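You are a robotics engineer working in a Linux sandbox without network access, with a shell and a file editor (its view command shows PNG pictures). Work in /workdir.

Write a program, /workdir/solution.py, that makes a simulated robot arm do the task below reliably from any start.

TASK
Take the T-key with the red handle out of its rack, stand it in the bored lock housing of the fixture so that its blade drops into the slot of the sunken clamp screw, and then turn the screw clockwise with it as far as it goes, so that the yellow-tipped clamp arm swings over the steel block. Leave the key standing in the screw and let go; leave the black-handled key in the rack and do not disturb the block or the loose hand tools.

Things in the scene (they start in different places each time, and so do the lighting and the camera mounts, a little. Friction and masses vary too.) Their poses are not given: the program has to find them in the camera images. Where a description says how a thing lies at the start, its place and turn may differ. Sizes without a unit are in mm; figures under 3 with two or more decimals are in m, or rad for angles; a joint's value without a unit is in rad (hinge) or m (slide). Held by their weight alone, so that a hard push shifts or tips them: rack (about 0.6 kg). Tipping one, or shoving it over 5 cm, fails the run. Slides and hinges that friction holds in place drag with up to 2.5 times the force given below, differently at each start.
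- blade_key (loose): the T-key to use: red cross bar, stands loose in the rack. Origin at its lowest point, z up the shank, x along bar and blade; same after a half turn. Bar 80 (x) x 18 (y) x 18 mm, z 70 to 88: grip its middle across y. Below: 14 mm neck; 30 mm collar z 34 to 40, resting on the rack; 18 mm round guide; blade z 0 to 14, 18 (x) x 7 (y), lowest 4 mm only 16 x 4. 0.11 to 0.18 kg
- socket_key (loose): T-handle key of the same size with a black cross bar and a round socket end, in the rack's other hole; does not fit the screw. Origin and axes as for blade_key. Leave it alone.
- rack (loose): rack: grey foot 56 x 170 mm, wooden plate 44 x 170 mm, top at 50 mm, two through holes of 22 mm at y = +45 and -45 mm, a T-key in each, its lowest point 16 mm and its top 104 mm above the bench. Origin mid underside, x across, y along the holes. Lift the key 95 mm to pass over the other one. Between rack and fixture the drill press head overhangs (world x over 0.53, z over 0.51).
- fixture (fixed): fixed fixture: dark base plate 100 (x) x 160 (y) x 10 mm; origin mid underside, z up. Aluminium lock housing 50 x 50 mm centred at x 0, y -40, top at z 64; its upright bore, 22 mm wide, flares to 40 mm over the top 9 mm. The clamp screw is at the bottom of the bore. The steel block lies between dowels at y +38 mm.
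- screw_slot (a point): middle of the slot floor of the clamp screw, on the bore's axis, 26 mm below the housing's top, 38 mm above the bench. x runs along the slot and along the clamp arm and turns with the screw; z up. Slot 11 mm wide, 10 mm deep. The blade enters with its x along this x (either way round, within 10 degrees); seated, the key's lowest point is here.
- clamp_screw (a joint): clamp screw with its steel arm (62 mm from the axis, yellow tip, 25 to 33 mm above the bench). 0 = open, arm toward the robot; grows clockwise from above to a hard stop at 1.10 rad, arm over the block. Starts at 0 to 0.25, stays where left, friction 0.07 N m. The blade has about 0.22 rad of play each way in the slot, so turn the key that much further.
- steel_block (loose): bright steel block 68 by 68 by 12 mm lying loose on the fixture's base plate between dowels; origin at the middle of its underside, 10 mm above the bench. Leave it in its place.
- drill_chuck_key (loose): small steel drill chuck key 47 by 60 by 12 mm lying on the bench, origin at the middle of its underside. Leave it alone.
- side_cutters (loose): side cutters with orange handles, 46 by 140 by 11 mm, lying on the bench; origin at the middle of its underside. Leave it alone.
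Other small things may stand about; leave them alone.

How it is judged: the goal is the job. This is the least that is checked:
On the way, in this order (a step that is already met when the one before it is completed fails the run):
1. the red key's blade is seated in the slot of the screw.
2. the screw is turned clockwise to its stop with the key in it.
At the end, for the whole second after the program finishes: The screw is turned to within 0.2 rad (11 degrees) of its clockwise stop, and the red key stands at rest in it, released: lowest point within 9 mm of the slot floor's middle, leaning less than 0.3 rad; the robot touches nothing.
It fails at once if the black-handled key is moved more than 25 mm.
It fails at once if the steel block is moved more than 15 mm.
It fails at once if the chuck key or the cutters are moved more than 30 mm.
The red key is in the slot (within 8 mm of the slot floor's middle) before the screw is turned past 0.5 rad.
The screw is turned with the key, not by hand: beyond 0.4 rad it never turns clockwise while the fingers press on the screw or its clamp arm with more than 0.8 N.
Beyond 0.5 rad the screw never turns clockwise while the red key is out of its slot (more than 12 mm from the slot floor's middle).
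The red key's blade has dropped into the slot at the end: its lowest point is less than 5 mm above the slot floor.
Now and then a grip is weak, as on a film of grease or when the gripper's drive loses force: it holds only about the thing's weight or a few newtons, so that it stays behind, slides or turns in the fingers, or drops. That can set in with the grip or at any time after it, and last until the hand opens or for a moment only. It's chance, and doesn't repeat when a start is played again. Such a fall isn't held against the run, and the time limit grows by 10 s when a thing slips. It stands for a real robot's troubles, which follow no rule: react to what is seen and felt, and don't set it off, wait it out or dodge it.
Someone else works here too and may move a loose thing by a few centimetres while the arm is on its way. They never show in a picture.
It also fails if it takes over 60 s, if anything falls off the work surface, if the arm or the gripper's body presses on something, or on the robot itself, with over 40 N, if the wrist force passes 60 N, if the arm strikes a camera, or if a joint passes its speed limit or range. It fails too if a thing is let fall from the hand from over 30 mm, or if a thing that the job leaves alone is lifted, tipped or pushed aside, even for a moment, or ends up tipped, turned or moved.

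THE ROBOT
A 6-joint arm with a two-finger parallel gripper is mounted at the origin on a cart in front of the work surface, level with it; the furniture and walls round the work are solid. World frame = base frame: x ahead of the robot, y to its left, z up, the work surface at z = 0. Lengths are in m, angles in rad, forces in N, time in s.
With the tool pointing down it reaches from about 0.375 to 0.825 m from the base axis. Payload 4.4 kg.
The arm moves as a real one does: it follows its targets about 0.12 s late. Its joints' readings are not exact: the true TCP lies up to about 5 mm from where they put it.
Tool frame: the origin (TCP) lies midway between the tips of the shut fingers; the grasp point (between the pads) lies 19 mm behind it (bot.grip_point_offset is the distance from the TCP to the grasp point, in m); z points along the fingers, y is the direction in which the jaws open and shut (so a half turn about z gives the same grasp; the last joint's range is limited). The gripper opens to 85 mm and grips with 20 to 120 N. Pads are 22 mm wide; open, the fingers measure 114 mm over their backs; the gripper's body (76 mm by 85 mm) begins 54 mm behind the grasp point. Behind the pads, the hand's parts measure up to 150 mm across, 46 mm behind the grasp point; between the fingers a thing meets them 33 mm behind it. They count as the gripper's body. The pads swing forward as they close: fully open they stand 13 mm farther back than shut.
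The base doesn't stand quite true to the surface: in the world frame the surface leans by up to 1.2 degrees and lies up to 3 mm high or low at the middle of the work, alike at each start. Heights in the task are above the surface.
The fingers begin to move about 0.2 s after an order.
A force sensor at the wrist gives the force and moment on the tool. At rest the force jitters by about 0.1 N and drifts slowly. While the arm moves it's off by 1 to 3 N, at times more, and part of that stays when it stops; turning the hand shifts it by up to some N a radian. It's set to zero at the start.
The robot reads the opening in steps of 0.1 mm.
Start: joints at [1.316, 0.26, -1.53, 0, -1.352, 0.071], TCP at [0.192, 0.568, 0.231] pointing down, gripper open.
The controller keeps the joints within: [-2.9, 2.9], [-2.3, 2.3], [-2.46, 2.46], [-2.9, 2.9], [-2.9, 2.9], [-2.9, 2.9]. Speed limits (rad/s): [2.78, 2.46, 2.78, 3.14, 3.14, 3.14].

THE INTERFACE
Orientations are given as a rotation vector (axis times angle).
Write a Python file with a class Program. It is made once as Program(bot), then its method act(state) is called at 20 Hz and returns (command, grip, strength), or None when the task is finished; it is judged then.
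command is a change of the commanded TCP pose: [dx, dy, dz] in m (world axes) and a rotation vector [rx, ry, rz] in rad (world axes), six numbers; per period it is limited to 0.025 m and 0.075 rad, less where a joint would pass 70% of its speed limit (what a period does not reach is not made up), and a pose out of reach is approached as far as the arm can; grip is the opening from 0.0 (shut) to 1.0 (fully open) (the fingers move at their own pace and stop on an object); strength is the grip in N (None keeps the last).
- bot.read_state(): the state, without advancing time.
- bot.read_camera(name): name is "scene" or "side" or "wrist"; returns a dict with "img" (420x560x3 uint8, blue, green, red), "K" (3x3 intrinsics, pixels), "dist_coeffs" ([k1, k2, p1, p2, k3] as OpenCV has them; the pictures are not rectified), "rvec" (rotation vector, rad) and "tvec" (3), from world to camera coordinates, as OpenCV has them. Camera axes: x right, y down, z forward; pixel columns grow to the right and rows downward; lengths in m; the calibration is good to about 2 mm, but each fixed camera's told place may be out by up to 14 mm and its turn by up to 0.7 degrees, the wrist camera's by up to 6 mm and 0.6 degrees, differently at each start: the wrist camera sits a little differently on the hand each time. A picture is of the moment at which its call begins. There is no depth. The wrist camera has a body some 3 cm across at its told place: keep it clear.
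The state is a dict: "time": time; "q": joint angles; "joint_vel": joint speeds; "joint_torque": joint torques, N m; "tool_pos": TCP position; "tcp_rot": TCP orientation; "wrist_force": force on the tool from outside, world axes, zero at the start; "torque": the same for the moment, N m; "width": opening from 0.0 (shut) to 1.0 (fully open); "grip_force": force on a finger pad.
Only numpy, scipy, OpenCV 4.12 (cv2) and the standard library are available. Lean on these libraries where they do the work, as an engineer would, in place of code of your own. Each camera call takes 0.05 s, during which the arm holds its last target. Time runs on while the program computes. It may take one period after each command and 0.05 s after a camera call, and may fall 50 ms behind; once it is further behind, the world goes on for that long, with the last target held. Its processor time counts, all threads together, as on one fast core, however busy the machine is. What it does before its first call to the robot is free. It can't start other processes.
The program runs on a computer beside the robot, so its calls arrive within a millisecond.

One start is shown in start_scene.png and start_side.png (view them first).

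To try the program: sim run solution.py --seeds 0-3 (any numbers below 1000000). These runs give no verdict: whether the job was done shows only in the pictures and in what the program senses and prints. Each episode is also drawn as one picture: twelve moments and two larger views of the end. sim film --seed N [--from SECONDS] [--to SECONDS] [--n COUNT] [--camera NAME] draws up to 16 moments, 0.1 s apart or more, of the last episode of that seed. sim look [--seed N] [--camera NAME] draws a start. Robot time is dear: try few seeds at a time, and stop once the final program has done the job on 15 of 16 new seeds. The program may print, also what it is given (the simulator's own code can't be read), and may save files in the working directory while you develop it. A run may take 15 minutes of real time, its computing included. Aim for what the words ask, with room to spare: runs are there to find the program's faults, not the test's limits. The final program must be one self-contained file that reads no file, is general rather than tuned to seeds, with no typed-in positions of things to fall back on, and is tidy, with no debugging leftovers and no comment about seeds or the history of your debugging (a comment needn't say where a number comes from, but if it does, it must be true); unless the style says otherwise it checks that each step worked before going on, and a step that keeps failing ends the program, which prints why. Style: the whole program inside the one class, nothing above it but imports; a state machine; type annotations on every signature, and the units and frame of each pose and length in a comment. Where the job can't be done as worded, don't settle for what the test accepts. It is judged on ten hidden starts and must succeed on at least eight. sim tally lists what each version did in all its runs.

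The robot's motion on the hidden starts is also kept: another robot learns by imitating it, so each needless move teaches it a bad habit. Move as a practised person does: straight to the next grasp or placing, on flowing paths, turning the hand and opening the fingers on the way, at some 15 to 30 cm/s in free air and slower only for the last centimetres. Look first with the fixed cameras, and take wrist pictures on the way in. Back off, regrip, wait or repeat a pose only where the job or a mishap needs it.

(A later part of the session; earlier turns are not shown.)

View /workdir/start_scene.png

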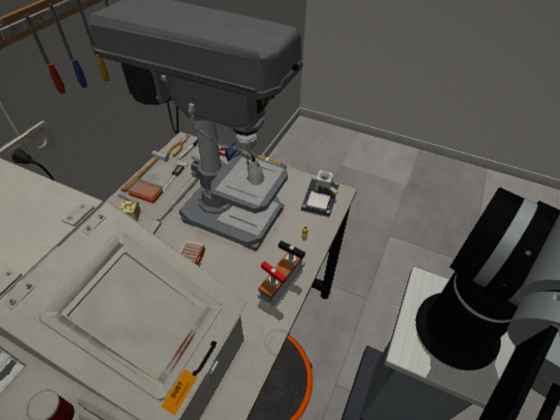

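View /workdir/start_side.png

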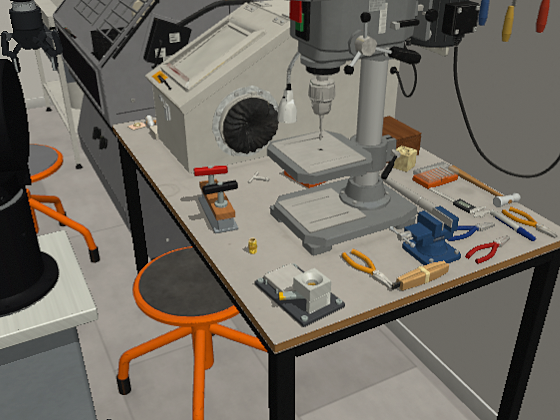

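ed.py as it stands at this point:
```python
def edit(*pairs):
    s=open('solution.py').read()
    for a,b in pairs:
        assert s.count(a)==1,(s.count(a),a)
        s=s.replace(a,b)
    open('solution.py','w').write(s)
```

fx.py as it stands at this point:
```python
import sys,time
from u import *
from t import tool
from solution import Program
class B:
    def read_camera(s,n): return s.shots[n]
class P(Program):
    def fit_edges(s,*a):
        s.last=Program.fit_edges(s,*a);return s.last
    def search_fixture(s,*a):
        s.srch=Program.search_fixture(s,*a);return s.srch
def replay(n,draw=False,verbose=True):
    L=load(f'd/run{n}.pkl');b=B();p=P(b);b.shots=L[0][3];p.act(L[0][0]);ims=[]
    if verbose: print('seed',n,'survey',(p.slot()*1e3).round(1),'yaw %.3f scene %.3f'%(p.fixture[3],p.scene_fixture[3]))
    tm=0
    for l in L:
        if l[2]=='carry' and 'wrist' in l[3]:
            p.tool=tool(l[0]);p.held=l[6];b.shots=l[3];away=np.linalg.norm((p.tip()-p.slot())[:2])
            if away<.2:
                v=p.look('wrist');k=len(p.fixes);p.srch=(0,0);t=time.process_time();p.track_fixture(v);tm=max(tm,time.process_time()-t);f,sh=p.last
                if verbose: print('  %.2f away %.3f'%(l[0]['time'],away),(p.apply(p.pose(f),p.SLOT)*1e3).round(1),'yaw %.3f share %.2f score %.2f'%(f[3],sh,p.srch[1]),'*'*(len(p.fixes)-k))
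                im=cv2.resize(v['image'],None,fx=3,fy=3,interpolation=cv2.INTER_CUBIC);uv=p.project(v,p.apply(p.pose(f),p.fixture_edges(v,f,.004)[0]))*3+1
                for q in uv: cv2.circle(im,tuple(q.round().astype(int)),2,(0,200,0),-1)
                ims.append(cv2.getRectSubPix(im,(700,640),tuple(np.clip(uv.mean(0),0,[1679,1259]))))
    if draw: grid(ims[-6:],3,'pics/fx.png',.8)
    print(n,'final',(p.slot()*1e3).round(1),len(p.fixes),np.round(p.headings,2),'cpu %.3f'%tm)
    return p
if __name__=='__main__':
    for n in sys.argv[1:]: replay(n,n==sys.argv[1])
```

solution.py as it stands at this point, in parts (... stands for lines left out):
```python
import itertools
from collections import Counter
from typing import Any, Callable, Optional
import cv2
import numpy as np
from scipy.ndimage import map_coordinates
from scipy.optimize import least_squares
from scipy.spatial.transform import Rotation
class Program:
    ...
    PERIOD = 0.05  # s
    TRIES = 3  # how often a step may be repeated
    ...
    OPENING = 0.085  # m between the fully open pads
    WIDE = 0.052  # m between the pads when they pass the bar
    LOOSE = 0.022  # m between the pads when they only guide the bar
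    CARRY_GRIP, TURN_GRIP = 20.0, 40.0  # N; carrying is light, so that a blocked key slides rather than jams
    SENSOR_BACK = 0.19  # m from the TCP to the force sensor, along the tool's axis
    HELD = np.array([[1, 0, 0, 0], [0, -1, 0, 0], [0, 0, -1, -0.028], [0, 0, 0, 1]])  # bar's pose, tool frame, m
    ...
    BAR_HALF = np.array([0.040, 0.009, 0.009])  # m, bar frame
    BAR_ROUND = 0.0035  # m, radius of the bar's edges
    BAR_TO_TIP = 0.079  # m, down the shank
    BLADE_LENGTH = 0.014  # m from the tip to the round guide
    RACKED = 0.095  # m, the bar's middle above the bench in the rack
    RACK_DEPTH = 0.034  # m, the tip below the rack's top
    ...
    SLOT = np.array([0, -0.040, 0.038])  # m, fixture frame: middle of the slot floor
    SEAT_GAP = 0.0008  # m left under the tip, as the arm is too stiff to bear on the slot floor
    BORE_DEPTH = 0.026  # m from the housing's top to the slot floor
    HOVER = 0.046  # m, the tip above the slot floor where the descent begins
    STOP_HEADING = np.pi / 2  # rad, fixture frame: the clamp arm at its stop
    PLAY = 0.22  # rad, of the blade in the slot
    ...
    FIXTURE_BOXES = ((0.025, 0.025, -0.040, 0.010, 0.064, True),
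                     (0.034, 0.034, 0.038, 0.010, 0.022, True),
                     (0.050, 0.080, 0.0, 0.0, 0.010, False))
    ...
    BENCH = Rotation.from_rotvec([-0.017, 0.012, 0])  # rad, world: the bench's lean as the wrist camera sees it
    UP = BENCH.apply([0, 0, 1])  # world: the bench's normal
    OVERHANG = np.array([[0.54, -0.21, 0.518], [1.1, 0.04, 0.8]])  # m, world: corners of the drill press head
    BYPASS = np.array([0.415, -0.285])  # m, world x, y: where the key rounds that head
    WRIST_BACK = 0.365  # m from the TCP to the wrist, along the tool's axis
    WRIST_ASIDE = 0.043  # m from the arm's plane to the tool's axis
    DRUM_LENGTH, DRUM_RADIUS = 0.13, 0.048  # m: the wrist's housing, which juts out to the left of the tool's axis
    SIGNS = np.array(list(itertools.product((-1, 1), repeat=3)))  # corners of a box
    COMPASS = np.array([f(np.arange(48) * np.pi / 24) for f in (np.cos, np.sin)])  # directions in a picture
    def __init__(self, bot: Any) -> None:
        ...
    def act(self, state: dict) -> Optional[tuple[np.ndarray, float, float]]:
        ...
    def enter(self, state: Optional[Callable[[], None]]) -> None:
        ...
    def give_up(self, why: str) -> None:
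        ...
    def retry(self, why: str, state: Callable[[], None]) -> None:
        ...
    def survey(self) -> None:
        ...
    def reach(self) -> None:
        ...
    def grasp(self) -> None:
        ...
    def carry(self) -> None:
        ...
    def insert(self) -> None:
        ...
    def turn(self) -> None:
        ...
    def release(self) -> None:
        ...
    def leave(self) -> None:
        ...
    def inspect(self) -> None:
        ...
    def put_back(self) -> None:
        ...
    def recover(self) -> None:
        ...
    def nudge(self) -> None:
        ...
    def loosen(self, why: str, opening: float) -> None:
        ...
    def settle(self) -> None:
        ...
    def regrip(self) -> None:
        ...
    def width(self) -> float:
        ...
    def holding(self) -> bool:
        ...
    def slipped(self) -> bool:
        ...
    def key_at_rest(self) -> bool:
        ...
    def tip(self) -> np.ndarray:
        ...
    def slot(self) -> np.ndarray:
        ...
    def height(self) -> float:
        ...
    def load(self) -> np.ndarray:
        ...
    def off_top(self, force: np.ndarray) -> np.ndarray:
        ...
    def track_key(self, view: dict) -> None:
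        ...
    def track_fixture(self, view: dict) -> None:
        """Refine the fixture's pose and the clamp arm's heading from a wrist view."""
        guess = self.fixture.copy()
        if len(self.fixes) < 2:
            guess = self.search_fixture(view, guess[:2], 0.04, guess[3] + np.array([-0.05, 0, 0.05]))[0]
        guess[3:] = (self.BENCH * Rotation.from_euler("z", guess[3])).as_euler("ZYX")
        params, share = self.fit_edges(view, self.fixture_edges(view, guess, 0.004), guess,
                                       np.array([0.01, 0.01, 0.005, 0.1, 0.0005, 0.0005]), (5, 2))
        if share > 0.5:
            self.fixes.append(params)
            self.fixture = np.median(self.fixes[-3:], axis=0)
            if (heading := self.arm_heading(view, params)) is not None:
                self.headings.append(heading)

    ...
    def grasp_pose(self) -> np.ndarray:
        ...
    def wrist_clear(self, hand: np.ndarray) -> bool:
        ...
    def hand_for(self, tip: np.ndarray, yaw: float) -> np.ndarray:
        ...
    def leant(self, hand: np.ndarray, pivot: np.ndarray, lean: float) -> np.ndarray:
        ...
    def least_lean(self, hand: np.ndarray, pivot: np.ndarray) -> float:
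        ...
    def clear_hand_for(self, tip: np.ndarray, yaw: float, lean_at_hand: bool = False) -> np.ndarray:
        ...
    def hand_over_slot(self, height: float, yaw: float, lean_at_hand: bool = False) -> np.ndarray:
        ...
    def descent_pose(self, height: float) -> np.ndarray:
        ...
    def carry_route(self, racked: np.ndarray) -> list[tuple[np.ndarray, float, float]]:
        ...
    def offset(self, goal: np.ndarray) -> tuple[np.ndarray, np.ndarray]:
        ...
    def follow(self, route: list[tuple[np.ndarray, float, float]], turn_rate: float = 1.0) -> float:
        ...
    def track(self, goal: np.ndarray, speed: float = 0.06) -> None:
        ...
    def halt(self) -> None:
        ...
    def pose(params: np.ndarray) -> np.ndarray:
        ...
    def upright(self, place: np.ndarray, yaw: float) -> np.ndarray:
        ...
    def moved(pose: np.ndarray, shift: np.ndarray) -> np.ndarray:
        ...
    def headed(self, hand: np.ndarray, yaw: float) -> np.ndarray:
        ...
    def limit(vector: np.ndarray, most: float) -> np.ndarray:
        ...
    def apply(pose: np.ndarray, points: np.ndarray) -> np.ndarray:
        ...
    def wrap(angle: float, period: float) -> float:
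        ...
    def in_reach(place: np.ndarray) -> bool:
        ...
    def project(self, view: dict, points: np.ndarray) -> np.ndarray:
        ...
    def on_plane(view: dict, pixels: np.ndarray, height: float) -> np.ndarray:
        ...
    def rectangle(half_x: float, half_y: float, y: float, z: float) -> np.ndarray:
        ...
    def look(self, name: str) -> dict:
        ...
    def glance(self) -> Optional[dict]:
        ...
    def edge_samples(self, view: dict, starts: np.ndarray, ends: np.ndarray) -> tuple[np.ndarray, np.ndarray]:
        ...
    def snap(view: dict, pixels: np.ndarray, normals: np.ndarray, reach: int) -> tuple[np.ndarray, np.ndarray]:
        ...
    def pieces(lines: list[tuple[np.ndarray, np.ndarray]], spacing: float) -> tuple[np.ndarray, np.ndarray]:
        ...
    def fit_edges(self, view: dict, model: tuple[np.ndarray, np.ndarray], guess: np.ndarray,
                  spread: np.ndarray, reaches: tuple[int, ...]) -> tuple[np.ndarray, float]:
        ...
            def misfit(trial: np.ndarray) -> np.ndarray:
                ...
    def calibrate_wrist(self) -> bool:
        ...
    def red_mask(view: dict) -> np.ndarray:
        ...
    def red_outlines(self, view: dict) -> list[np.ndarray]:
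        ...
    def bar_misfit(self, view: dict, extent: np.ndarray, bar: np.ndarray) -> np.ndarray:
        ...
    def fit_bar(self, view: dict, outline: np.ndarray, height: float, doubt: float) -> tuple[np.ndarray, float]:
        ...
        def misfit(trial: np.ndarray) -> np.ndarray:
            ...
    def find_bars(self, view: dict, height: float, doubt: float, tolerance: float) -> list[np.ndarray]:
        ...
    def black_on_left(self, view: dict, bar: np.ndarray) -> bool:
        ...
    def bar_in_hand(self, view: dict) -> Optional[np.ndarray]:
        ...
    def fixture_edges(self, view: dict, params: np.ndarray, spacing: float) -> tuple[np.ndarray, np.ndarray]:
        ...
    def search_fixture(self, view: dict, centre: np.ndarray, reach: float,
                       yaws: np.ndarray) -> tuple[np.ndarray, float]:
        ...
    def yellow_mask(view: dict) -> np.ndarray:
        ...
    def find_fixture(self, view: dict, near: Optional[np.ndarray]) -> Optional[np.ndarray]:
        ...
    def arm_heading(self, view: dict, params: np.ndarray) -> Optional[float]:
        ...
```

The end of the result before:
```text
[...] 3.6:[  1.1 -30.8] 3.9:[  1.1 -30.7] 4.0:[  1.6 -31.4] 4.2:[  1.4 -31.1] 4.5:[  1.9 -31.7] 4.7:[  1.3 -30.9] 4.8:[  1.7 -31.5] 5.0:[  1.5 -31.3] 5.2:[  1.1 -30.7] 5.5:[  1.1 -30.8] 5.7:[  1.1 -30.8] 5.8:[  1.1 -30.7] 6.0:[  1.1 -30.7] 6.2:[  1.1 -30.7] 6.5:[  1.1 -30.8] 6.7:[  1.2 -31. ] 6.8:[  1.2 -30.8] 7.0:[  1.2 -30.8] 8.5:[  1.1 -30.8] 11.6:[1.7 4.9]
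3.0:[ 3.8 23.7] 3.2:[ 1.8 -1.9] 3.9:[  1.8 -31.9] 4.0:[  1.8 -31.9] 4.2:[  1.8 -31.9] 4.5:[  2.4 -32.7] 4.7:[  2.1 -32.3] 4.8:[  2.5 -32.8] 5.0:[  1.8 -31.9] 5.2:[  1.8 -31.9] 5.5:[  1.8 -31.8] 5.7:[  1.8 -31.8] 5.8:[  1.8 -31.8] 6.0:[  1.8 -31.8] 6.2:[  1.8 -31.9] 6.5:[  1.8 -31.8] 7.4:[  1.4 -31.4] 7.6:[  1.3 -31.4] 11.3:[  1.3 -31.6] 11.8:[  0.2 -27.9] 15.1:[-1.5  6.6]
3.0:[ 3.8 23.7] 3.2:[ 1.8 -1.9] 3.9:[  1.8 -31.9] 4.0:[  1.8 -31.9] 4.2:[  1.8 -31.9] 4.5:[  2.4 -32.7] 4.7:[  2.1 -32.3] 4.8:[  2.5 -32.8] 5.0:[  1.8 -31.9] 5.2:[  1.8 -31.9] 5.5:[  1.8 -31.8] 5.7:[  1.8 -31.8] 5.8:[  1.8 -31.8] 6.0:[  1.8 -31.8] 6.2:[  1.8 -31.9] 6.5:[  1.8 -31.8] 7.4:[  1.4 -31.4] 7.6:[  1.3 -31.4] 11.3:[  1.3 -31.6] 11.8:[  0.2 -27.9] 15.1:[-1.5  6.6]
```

```bash
cd /workdir && python3 fx.py 15 >/dev/null; cp pics/fx.png pics/fx15.png; python3 fx.py 100 >/dev/null
```

View /workdir/pics/fx15.png

View /workdir/pics/fx.png

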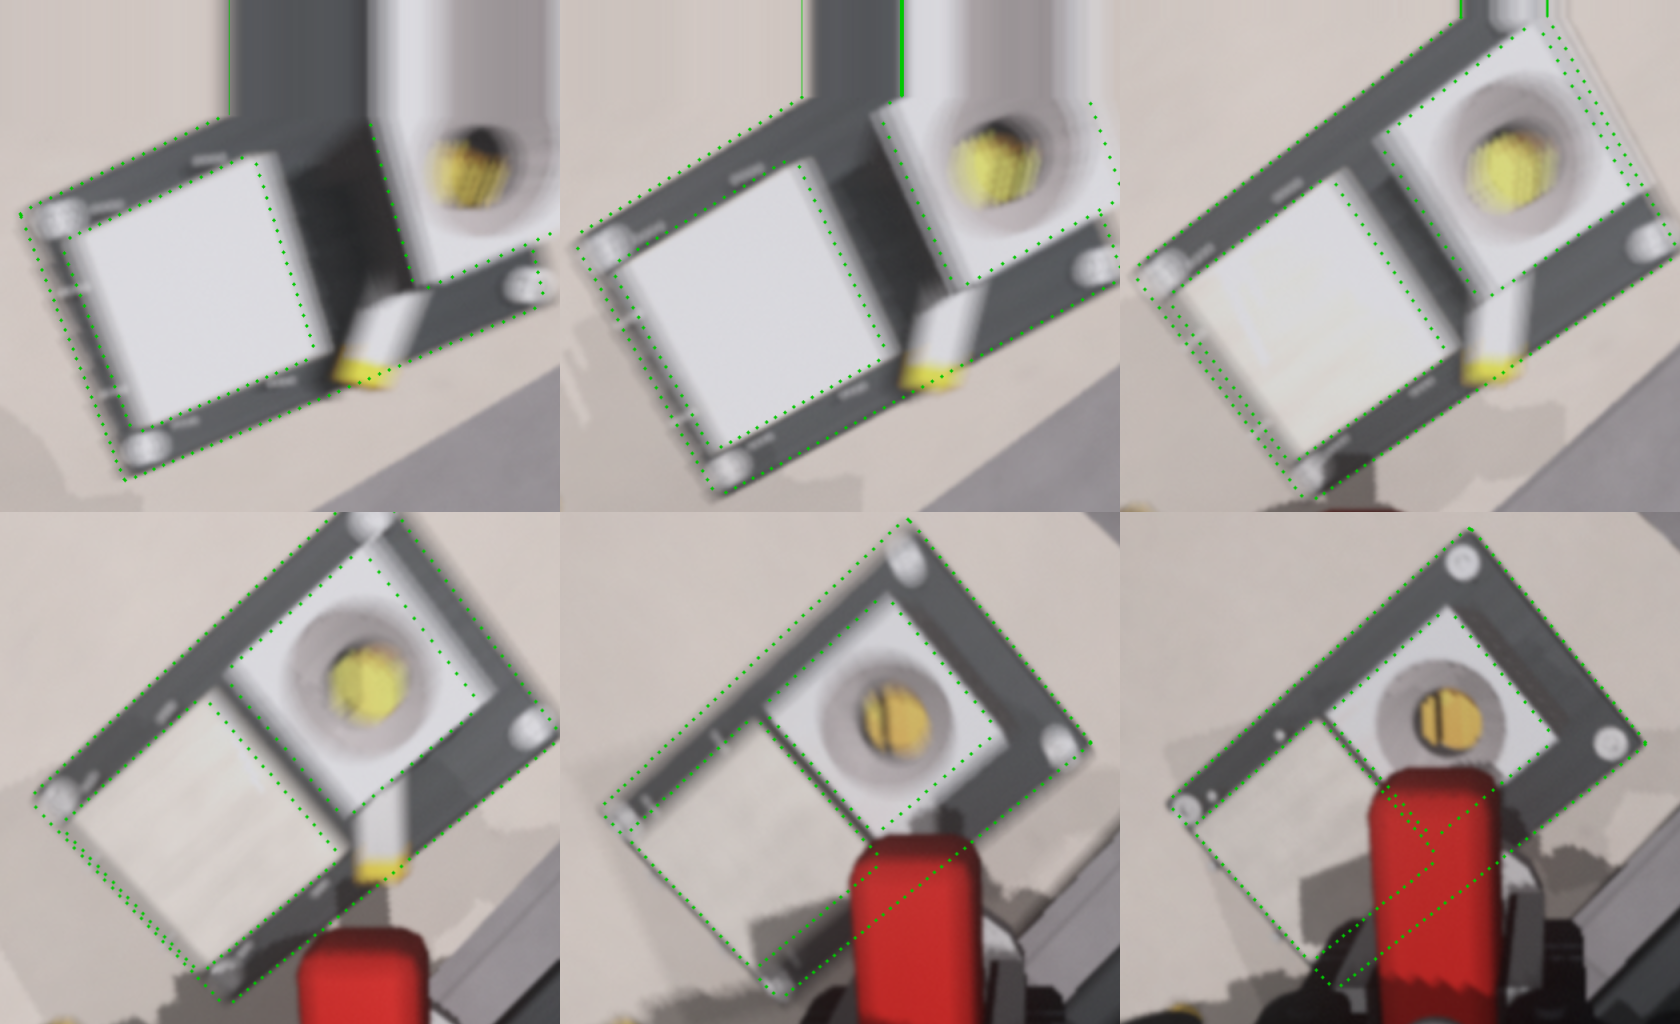

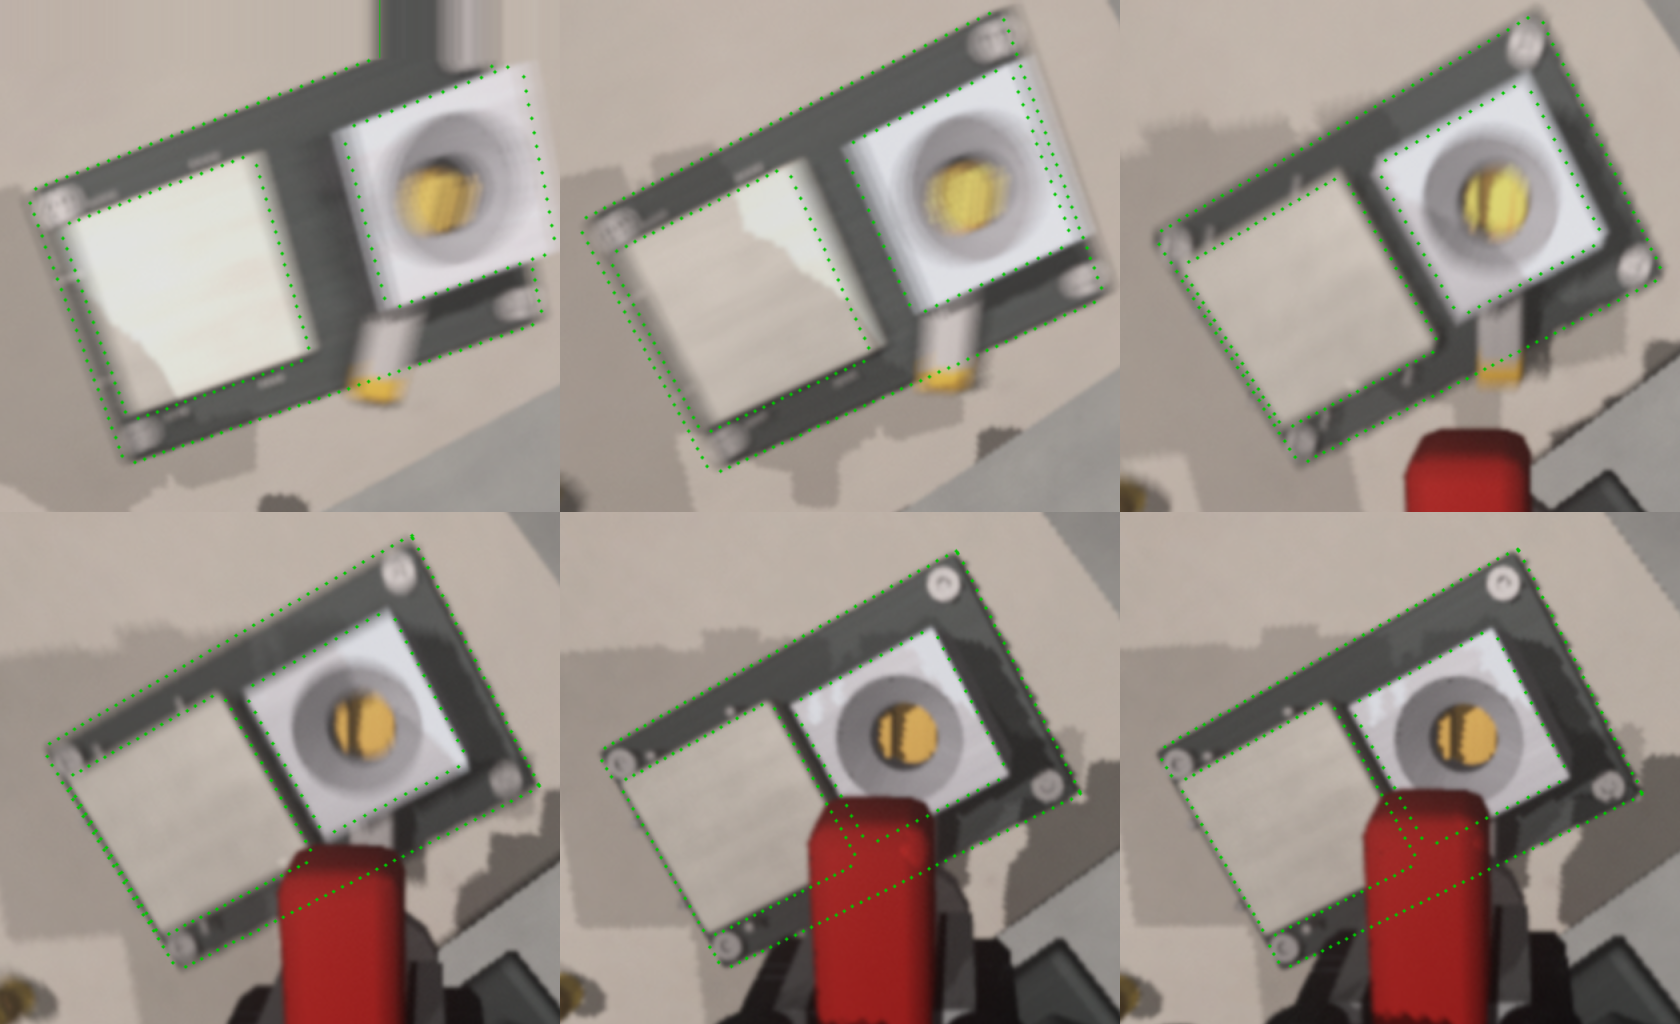

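```bash
cd /workdir && cat > fy.py <<'E'
import fx,sys,numpy as np
from scipy.ndimage import map_coordinates
from solution import Program
old=Program.snap
def mk(gam,thr,pw,W=7):
  def snap(view,pixels,normals,reach):
        steps = np.arange(-reach - W, reach + W+.5, 0.5)
        line = pixels[:, None] + normals[:, None] * steps[:, None]
        profile = map_coordinates(view["shade"], [line[..., 1], line[..., 0]], order=1, cval=np.nan)
        inside = np.isfinite(profile).all(axis=1)
        profile = np.nan_to_num(profile)
        rise = profile[:, 4:] - profile[:, :-4];mid=steps[2:-2]
        best = np.where(abs(mid)<=reach+1,rise,-1).argmax(axis=1)[:,None]
        peak=np.take_along_axis(rise,best,1)
        found = inside & (peak[:,0] > 0.12)
        run=np.cumsum(rise<thr*peak,axis=1)
        ramp=(run==np.take_along_axis(run,best,1))&(rise>=thr*peak)
        w=np.maximum(np.gradient(np.exp(gam*profile),axis=1)[:,2:-2],0)**pw*ramp+1e-9
        off=w@mid/w.sum(1)
        return pixels + normals * off[:, None], found&(abs(off)<reach+1)
  return snap
S='11 15 100 9 12 8 1 201 13 3'.split()
for cfg in [None,(2.2,.15,1),(1,.15,1),(1.6,.15,1),(2.2,.08,1),(2.2,.25,1)]:
    print('==',cfg)
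    for n in S:
        new=old if cfg is None else mk(*cfg)
        class P(fx.Program):
            def fit_edges(s,*a): s.last=Program.fit_edges(s,*a);return s.last
            def snap(s,*a): return new(*a)
        fx.P=P
        import io,contextlib
        with contextlib.redirect_stdout(io.StringIO()): p=fx.replay(n,False,False)
        F=np.array([p.apply(p.pose(f),p.SLOT) for f in p.fixes])*1e3
        print(n,len(F),(p.slot()*1e3).round(1),'ptp4',np.ptp(F[-4:],axis=0).round(1),'mount',(p.mount[:3,3]*1e3).round(1))
E
python3 fy.py
```

```text
== None
11 4 [ 489.8 -321.4   40.6] ptp4 [1.7 4.1 1.3] mount [3.2 4.  4.2]
15 3 [ 481.1 -308.7   41. ] ptp4 [5.4 1.6 1.3] mount [-4.3  0.1 -3. ]
100 6 [ 483.8 -319.4   43.5] ptp4 [2.3 1.6 6.5] mount [0.9 3.7 1.5]
9 7 [ 526.4 -315.5   43.1] ptp4 [0.5 0.4 0.7] mount [ 3.5  0.5 -0.5]
12 5 [ 470.1 -316.    41.6] ptp4 [0.6 2.6 2.3] mount [ 0.9 -0.9 -3.5]
8 5 [ 458.1 -330.6   41.9] ptp4 [0.2 2.1 1.1] mount [-0.3  1.6  0.1]
1 8 [ 522.5 -279.9   40.2] ptp4 [0.3 0.4 1.4] mount [-3.   2.4  0.5]
201 6 [ 483.8 -315.4   41.6] ptp4 [0.2 0.4 0.8] mount [ 0.9 -0.1  3.2]
13 6 [ 499.2 -326.1   42.3] ptp4 [0.3 1.  1. ] mount [ 4.2  0.8 -1.5]
3 5 [ 465.5 -330.9   42.7] ptp4 [0.3 1.  1.2] mount [ 1.3  0.3 -1.9]
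== (2.2, 0.15, 1)
11 4 [ 490.3 -321.9   43.7] ptp4 [2.5 3.4 1.6] mount [3.2 4.1 5. ]
15 2 [ 477.1 -314.9   38.4] ptp4 [1.1 0.5 0.4] mount [-4.5  0.2 -2.4]
100 6 [ 483.9 -319.2   44.4] ptp4 [1.6 2.4 1.9] mount [0.8 3.8 2.1]
9 7 [ 526.3 -315.7   44.2] ptp4 [1.  0.6 0.4] mount [3.5 0.6 0.1]
12 5 [ 470.1 -316.6   43.4] ptp4 [0.2 1.1 1.5] mount [ 0.6 -0.8 -2.8]
8 5 [ 458.3 -331.1   43.8] ptp4 [0.3 1.5 0.4] mount [-0.5  1.8  0.8]
1 8 [ 522.4 -280.3   42.4] ptp4 [0.3 0.4 1. ] mount [-3.3  2.6  1.2]
201 6 [ 484.  -315.5   43.8] ptp4 [0.3 0.3 0.4] mount [0.7 0.  4. ]
13 5 [ 498.9 -326.9   44.4] ptp4 [0.3 0.5 1.9] mount [ 4.2  0.9 -0.8]
3 5 [ 465.7 -331.5   43.7] ptp4 [0.3 0.6 1.6] mount [ 1.1  0.4 -1.2]
== (1, 0.15, 1)
11 4 [ 490.2 -321.8   41.7] ptp4 [1.7 3.4 2.4] mount [3.4 4.1 4.2]
15 2 [ 477.5 -312.5   38.3] ptp4 [1.4 2.  0.3] mount [-4.3  0.1 -3. ]
100 7 [ 483.8 -319.1   43.7] ptp4 [1.6 2.3 2.8] mount [1.  3.8 1.4]
9 7 [ 526.3 -315.5   43.4] ptp4 [0.7 0.5 1. ] mount [ 3.6  0.5 -0.6]
12 5 [ 470.  -316.2   42.1] ptp4 [0.4 1.2 0.9] mount [ 0.8 -0.9 -3.5]
8 5 [ 458.2 -330.7   42.1] ptp4 [0.2 1.8 0.9] mount [-0.3  1.7  0. ]
1 8 [ 522.6 -280.    40.2] ptp4 [0.4 0.4 1.6] mount [-3.1  2.5  0.4]
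201 6 [ 483.8 -315.4   41.9] ptp4 [0.2 0.3 0.8] mount [ 0.8 -0.1  3.1]
13 6 [ 499.2 -326.2   42.4] ptp4 [0.4 0.9 1. ] mount [ 4.2  0.9 -1.5]
3 5 [ 465.5 -330.9   42.7] ptp4 [0.3 1.  1.4] mount [ 1.2  0.3 -1.9]
== (1.6, 0.15, 1)
11 3 [ 490.2 -321.8   43.1] ptp4 [0.9 0.8 2.2] mount [3.3 4.1 4.7]
15 4 [ 481.3 -309.1   41.4] ptp4 [4.7 3.5 2.7] mount [-4.4  0.1 -2.7]
100 7 [ 483.8 -319.9   44. ] ptp4 [1.6 2.1 2.2] mount [0.9 3.8 1.8]
9 7 [ 526.3 -315.7   43.8] ptp4 [1.1 0.5 0.4] mount [ 3.5  0.6 -0.2]
12 5 [ 470.1 -316.4   42.9] ptp4 [0.2 1.3 1.4] mount [ 0.8 -0.8 -3.1]
8 5 [ 458.3 -330.9   43.1] ptp4 [0.2 1.6 0.8] mount [-0.4  1.8  0.5]
1 8 [ 522.4 -280.1   41.7] ptp4 [0.3 0.5 1.2] mount [-3.1  2.5  0.8]
201 6 [ 483.9 -315.4   43.1] ptp4 [0.3 0.4 0.4] mount [ 0.8 -0.   3.7]
13 6 [ 499.  -326.8   43.8] ptp4 [0.4 0.5 1.6] mount [ 4.2  0.9 -1.1]
3 5 [ 465.6 -331.4   43. ] ptp4 [0.3 0.6 1.5] mount [ 1.1  0.4 -1.5]
== (2.2, 0.08, 1)
11 4 [ 490.3 -322.3   44. ] ptp4 [1.3 3.  5.5] mount [3.1 4.2 5.2]
15 2 [ 477.  -314.9   37.9] ptp4 [1.1 0.6 1.3] mount [-4.5  0.2 -2.3]
100 7 [ 483.9 -320.1   44.5] ptp4 [1.5 2.1 2.4] mount [0.8 3.9 2.2]
9 6 [ 526.3 -315.8   44.5] ptp4 [0.9 0.5 1. ] mount [3.5 0.7 0.2]
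12 5 [ 470.2 -316.6   43.7] ptp4 [0.3 0.8 1.5] mount [ 0.7 -0.8 -2.7]
8 5 [ 458.3 -331.1   44.1] ptp4 [0.3 1.4 0.5] mount [-0.5  1.8  1. ]
1 8 [ 522.4 -280.4   42.7] ptp4 [0.3 0.4 0.9] mount [-3.3  2.6  1.3]
201 6 [ 484.1 -315.6   44.1] ptp4 [0.4 0.3 0.5] mount [0.8 0.1 4.2]
13 6 [ 499.  -326.9   44.6] ptp4 [0.3 0.2 2. ] mount [ 4.3  1.1 -0.7]
3 5 [ 465.7 -331.7   43.7] ptp4 [0.3 0.5 1.1] mount [ 1.1  0.4 -1. ]
== (2.2, 0.25, 1)
11 4 [ 490.2 -322.    43.3] ptp4 [2.1 2.8 3.1] mount [3.2 4.1 4.8]
15 2 [ 477.9 -312.5   41. ] ptp4 [1.9 0.5 4.3] mount [-4.4  0.2 -2.6]
100 7 [ 483.8 -320.    44.2] ptp4 [1.7 3.  3.6] mount [0.8 3.8 1.9]
9 7 [ 526.3 -315.7   43.9] ptp4 [0.8 0.5 1.1] mount [ 3.5  0.6 -0.1]
12 5 [ 470.1 -316.4   43.1] ptp4 [0.3 1.1 1. ] mount [ 0.8 -0.8 -3. ]
8 5 [ 458.3 -331.    43.4] ptp4 [0.3 1.6 0.6] mount [-0.4  1.8  0.6]
1 8 [ 522.4 -280.2   42. ] ptp4 [0.3 0.5 1. ] mount [-3.2  2.6  1. ]
201 6 [ 483.9 -315.4   43.4] ptp4 [0.3 0.4 0.4] mount [ 0.8 -0.   3.8]
13 5 [ 498.9 -326.8   44. ] ptp4 [0.3 0.7 1.7] mount [ 4.2  0.9 -1. ]
3 5 [ 465.6 -331.4   43.4] ptp4 [0.3 0.6 1.6] mount [ 1.1  0.4 -1.4]
```

```bash
cd /workdir && python3 - <<'E'
from ed import edit
edit(('''        guess = self.fixture.copy()
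        if len(self.fixes) < 2:
            guess = self.search_fixture(view, guess[:2], 0.04, guess[3] + np.array([-0.05, 0, 0.05]))[0]
''','''        reach, turns = (0.014, [0.0]) if len(self.fixes) >= 2 else (0.04, [-0.05, 0.0, 0.05])  # m and rad
        guess = self.search_fixture(view, self.fixture[:2], reach, self.fixture[3] + np.array(turns))[0]
'''))
s=open('fx.py').read()
s=s.replace("    for l in L:\n","    for l0,l in zip(L,L[1:]):\n        vel=(np.array(l[0]['tool_pos'])-l0[0]['tool_pos'])/(l[0]['time']-l0[0]['time']);p.speed=np.linalg.norm(vel);p.sensed=l[0]\n").replace("'*'*(len(p.fixes)-k))","vel.round(2),'%.2f'%p.speed,'*'*(len(p.fixes)-k))")
open('fx.py','w').write(s)
E
python3 fx.py 11 15 100 8 12 9 102 201
```

```text
seed 11 survey [ 494.7 -323.8   42.8] yaw -0.270 scene -0.269
  5.50 away 0.196 [ 487.3 -329.    42.4] yaw -0.279 share 0.45 score 0.73 [-0.09 -0.26 -0.04] 0.28 
  5.70 away 0.152 [ 488.8 -324.    40.9] yaw -0.286 share 0.44 score 0.78 [-0.05 -0.26  0.04] 0.27 
  5.90 away 0.113 [ 489.1 -324.6   39.1] yaw -0.279 share 0.47 score 0.79 [-0.06 -0.25  0.04] 0.26 
  6.10 away 0.089 [ 488.4 -325.2   41.1] yaw -0.277 share 0.60 score 0.79 [-0.04 -0.21  0.03] 0.21 *
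  6.30 away 0.059 [ 489.2 -321.7   41.9] yaw -0.277 share 0.61 score 0.71 [ 0.15 -0.1  -0.01] 0.18 *
  6.50 away 0.035 [ 490.1 -321.1   40.5] yaw -0.277 share 0.73 score 0.70 [ 0.1   0.01 -0.02] 0.10 *
  6.70 away 0.027 [ 489.8 -321.3   40.5] yaw -0.276 share 0.78 score 0.61 [ 0.06 -0.01 -0.07] 0.09 *
11 final [ 489.8 -321.4   40.5] 4 [2.66 2.63 2.57] cpu 0.014
seed 15 survey [ 478.7 -309.2   31.3] yaw -0.152 scene -0.154
  5.75 away 0.191 [ 477.6 -311.3   38.4] yaw -0.152 share 0.48 score 0.68 [-0.05 -0.26 -0.03] 0.27 
  5.95 away 0.148 [ 479.3 -312.7   38.7] yaw -0.157 share 0.05 score 0.67 [-0.03 -0.26 -0.03] 0.26 
  6.15 away 0.106 [ 479.  -310.4   39.6] yaw -0.157 share 0.45 score 0.63 [-0.03 -0.26 -0.02] 0.26 
  6.35 away 0.079 [ 480.  -308.7   41.5] yaw -0.153 share 0.64 score 0.70 [-0.02 -0.21  0.02] 0.21 *
  6.55 away 0.049 [ 485.5 -309.3   41. ] yaw -0.147 share 0.52 score 0.74 [ 0.16 -0.1  -0.  ] 0.19 *
  6.75 away 0.034 [ 481.1 -307.6   40.1] yaw -0.148 share 0.70 score 0.62 [ 0.07 -0.   -0.03] 0.07 *
15 final [ 481.1 -308.7   41. ] 3 [2.43 2.49] cpu 0.012
seed 100 survey [ 481.4 -324.4   44.6] yaw -0.173 scene -0.179
  5.75 away 0.192 [ 481.9 -321.2   41.3] yaw -0.178 share 0.44 score 0.75 [-0.05 -0.26 -0.03] 0.27 
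  5.95 away 0.148 [ 482.1 -322.6   43.1] yaw -0.176 share 0.53 score 0.74 [-0.03 -0.26 -0.01] 0.26 *
  6.15 away 0.106 [ 482.8 -319.1   43.2] yaw -0.176 share 0.52 score 0.66 [-0.03 -0.26 -0.01] 0.26 *
  6.35 away 0.072 [ 483.5 -320.4   38.2] yaw -0.179 share 0.53 score 0.78 [ 0.07 -0.2  -0.03] 0.21 *
  6.55 away 0.044 [ 486.1 -320.2   45. ] yaw -0.169 share 0.59 score 0.75 [ 0.12 -0.08 -0.  ] 0.15 *
  6.75 away 0.030 [ 483.7 -319.    43.8] yaw -0.171 share 0.68 score 0.63 [ 0.04 -0.01  0.  ] 0.04 *
  6.95 away 0.028 [ 483.5 -319.1   41.8] yaw -0.172 share 0.70 score 0.66 [ 0.02 -0.01 -0.06] 0.06 *
100 final [ 483.7 -319.2   43.9] 6 [2.62 2.64 2.7  2.65] cpu 0.013
seed 8 survey [ 469.  -342.2   44.2] yaw -0.021 scene -0.017
  5.78 away 0.189 [ 458.  -332.6   41.7] yaw -0.009 share 0.76 score 0.83 [-0.06 -0.26 -0.03] 0.27 *
  5.98 away 0.134 [ 458.  -331.9   41.1] yaw -0.009 share 0.81 score 0.85 [-0.04 -0.26 -0.01] 0.26 *
  6.18 away 0.086 [ 457.9 -331.6   42.1] yaw -0.009 share 0.81 score 0.82 [-0.01 -0.26  0.03] 0.26 *
  6.38 away 0.048 [ 458.1 -330.6   41.7] yaw -0.008 share 0.78 score 0.72 [ 0.04 -0.19 -0.03] 0.20 *
  6.58 away 0.028 [ 458.2 -329.8   41.9] yaw -0.008 share 0.75 score 0.64 [ 0.07 -0.05 -0.06] 0.11 *
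8 final [ 458.1 -330.6   41.9] 5 [2.53 2.55 2.54 2.54 2.56] cpu 0.013
seed 12 survey [ 469.1 -314.1   40.8] yaw -0.104 scene -0.110
  5.53 away 0.172 [ 469.6 -318.5   40.2] yaw -0.108 share 0.74 score 0.82 [-0.06 -0.26  0.01] 0.27 *
  5.72 away 0.130 [ 469.5 -318.6   39.6] yaw -0.108 share 0.66 score 0.80 [-0.04 -0.26  0.03] 0.27 *
  5.92 away 0.089 [ 469.7 -316.6   39.7] yaw -0.108 share 0.77 score 0.73 [-0.05 -0.25  0.03] 0.26 *
  6.12 away 0.059 [ 469.9 -315.8   39.9] yaw -0.109 share 0.74 score 0.77 [ 0.05 -0.18 -0.02] 0.19 *
  6.33 away 0.029 [ 470.1 -316.2   41.9] yaw -0.107 share 0.69 score 0.62 [ 0.1  -0.07 -0.01] 0.12 *
12 final [ 469.9 -315.8   39.9] 5 [2.6  2.6  2.59 2.61 2.71] cpu 0.014
seed 9 survey [ 519.6 -309.6   38. ] yaw 0.096 scene 0.090
  5.60 away 0.162 [ 525.5 -318.1   43.2] yaw 0.092 share 0.58 score 0.66 [-0.04 -0.26  0.04] 0.27 *
  5.80 away 0.139 [ 525.4 -317.5   42.1] yaw 0.090 share 0.59 score 0.71 [-0.06 -0.25  0.03] 0.26 *
  6.00 away 0.117 [ 525.9 -316.3   42.5] yaw 0.091 share 0.71 score 0.74 [-0.03 -0.22  0.03] 0.23 *
  6.20 away 0.090 [ 526.7 -315.9   43.4] yaw 0.095 share 0.76 score 0.80 [ 0.2  -0.12 -0.02] 0.23 *
  6.40 away 0.059 [ 527.  -315.5   42.5] yaw 0.096 share 0.83 score 0.76 [ 0.15 -0.01 -0.01] 0.15 *
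  6.60 away 0.044 [ 526.2 -315.5   43.1] yaw 0.095 share 0.77 score 0.69 [ 0.07 -0.01 -0.03] 0.08 *
  6.80 away 0.029 [ 526.4 -315.6   42.9] yaw 0.096 share 0.68 score 0.61 [ 0.1  -0.01 -0.05] 0.11 *
9 final [ 526.4 -315.6   42.9] 7 [2.61 2.63 2.65 2.66 2.65] cpu 0.014
seed 102 survey [ 469.4 -349.2   38. ] yaw -0.018 scene -0.010
  5.75 away 0.160 [ 470.6 -340.3   41.1] yaw -0.004 share 0.78 score 0.89 [-0.04 -0.26  0.02] 0.27 *
  5.95 away 0.108 [ 470.5 -339.3   42.5] yaw -0.010 share 0.90 score 0.87 [-0.05 -0.26  0.03] 0.26 *
  6.15 away 0.072 [ 470.3 -338.9   42.2] yaw -0.011 share 0.88 score 0.85 [-0.03 -0.22  0.03] 0.23 *
  6.35 away 0.041 [ 470.4 -338.3   42.2] yaw -0.011 share 0.71 score 0.74 [ 0.15 -0.11 -0.02] 0.19 *
102 final [ 470.4 -338.9   42.2] 4 [2.58 2.61 2.62 2.62] cpu 0.015
seed 201 survey [ 493.2 -310.7   45.1] yaw 0.056 scene 0.055
  5.69 away 0.185 [ 484.5 -317.3   41.7] yaw 0.069 share 0.79 score 0.81 [-0.02 -0.26 -0.01] 0.26 *
  5.89 away 0.143 [ 484.2 -316.4   41.7] yaw 0.069 share 0.82 score 0.85 [-0.02 -0.26 -0.01] 0.26 *
  6.09 away 0.104 [ 484.  -315.7   42.2] yaw 0.069 share 0.93 score 0.84 [-0.02 -0.26 -0.01] 0.26 *
  6.29 away 0.079 [ 483.9 -315.4   41.4] yaw 0.069 share 0.90 score 0.82 [-0.   -0.2  -0.02] 0.20 *
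  6.49 away 0.050 [ 483.8 -315.3   41.8] yaw 0.069 share 0.90 score 0.76 [ 0.17 -0.08 -0.01] 0.19 *
  6.69 away 0.031 [ 484.  -315.2   40. ] yaw 0.071 share 0.75 score 0.65 [ 0.06 -0.   -0.02] 0.07 *
201 final [ 483.9 -315.3   41.4] 6 [2.65 2.66 2.66 2.66 2.66] cpu 0.015
```

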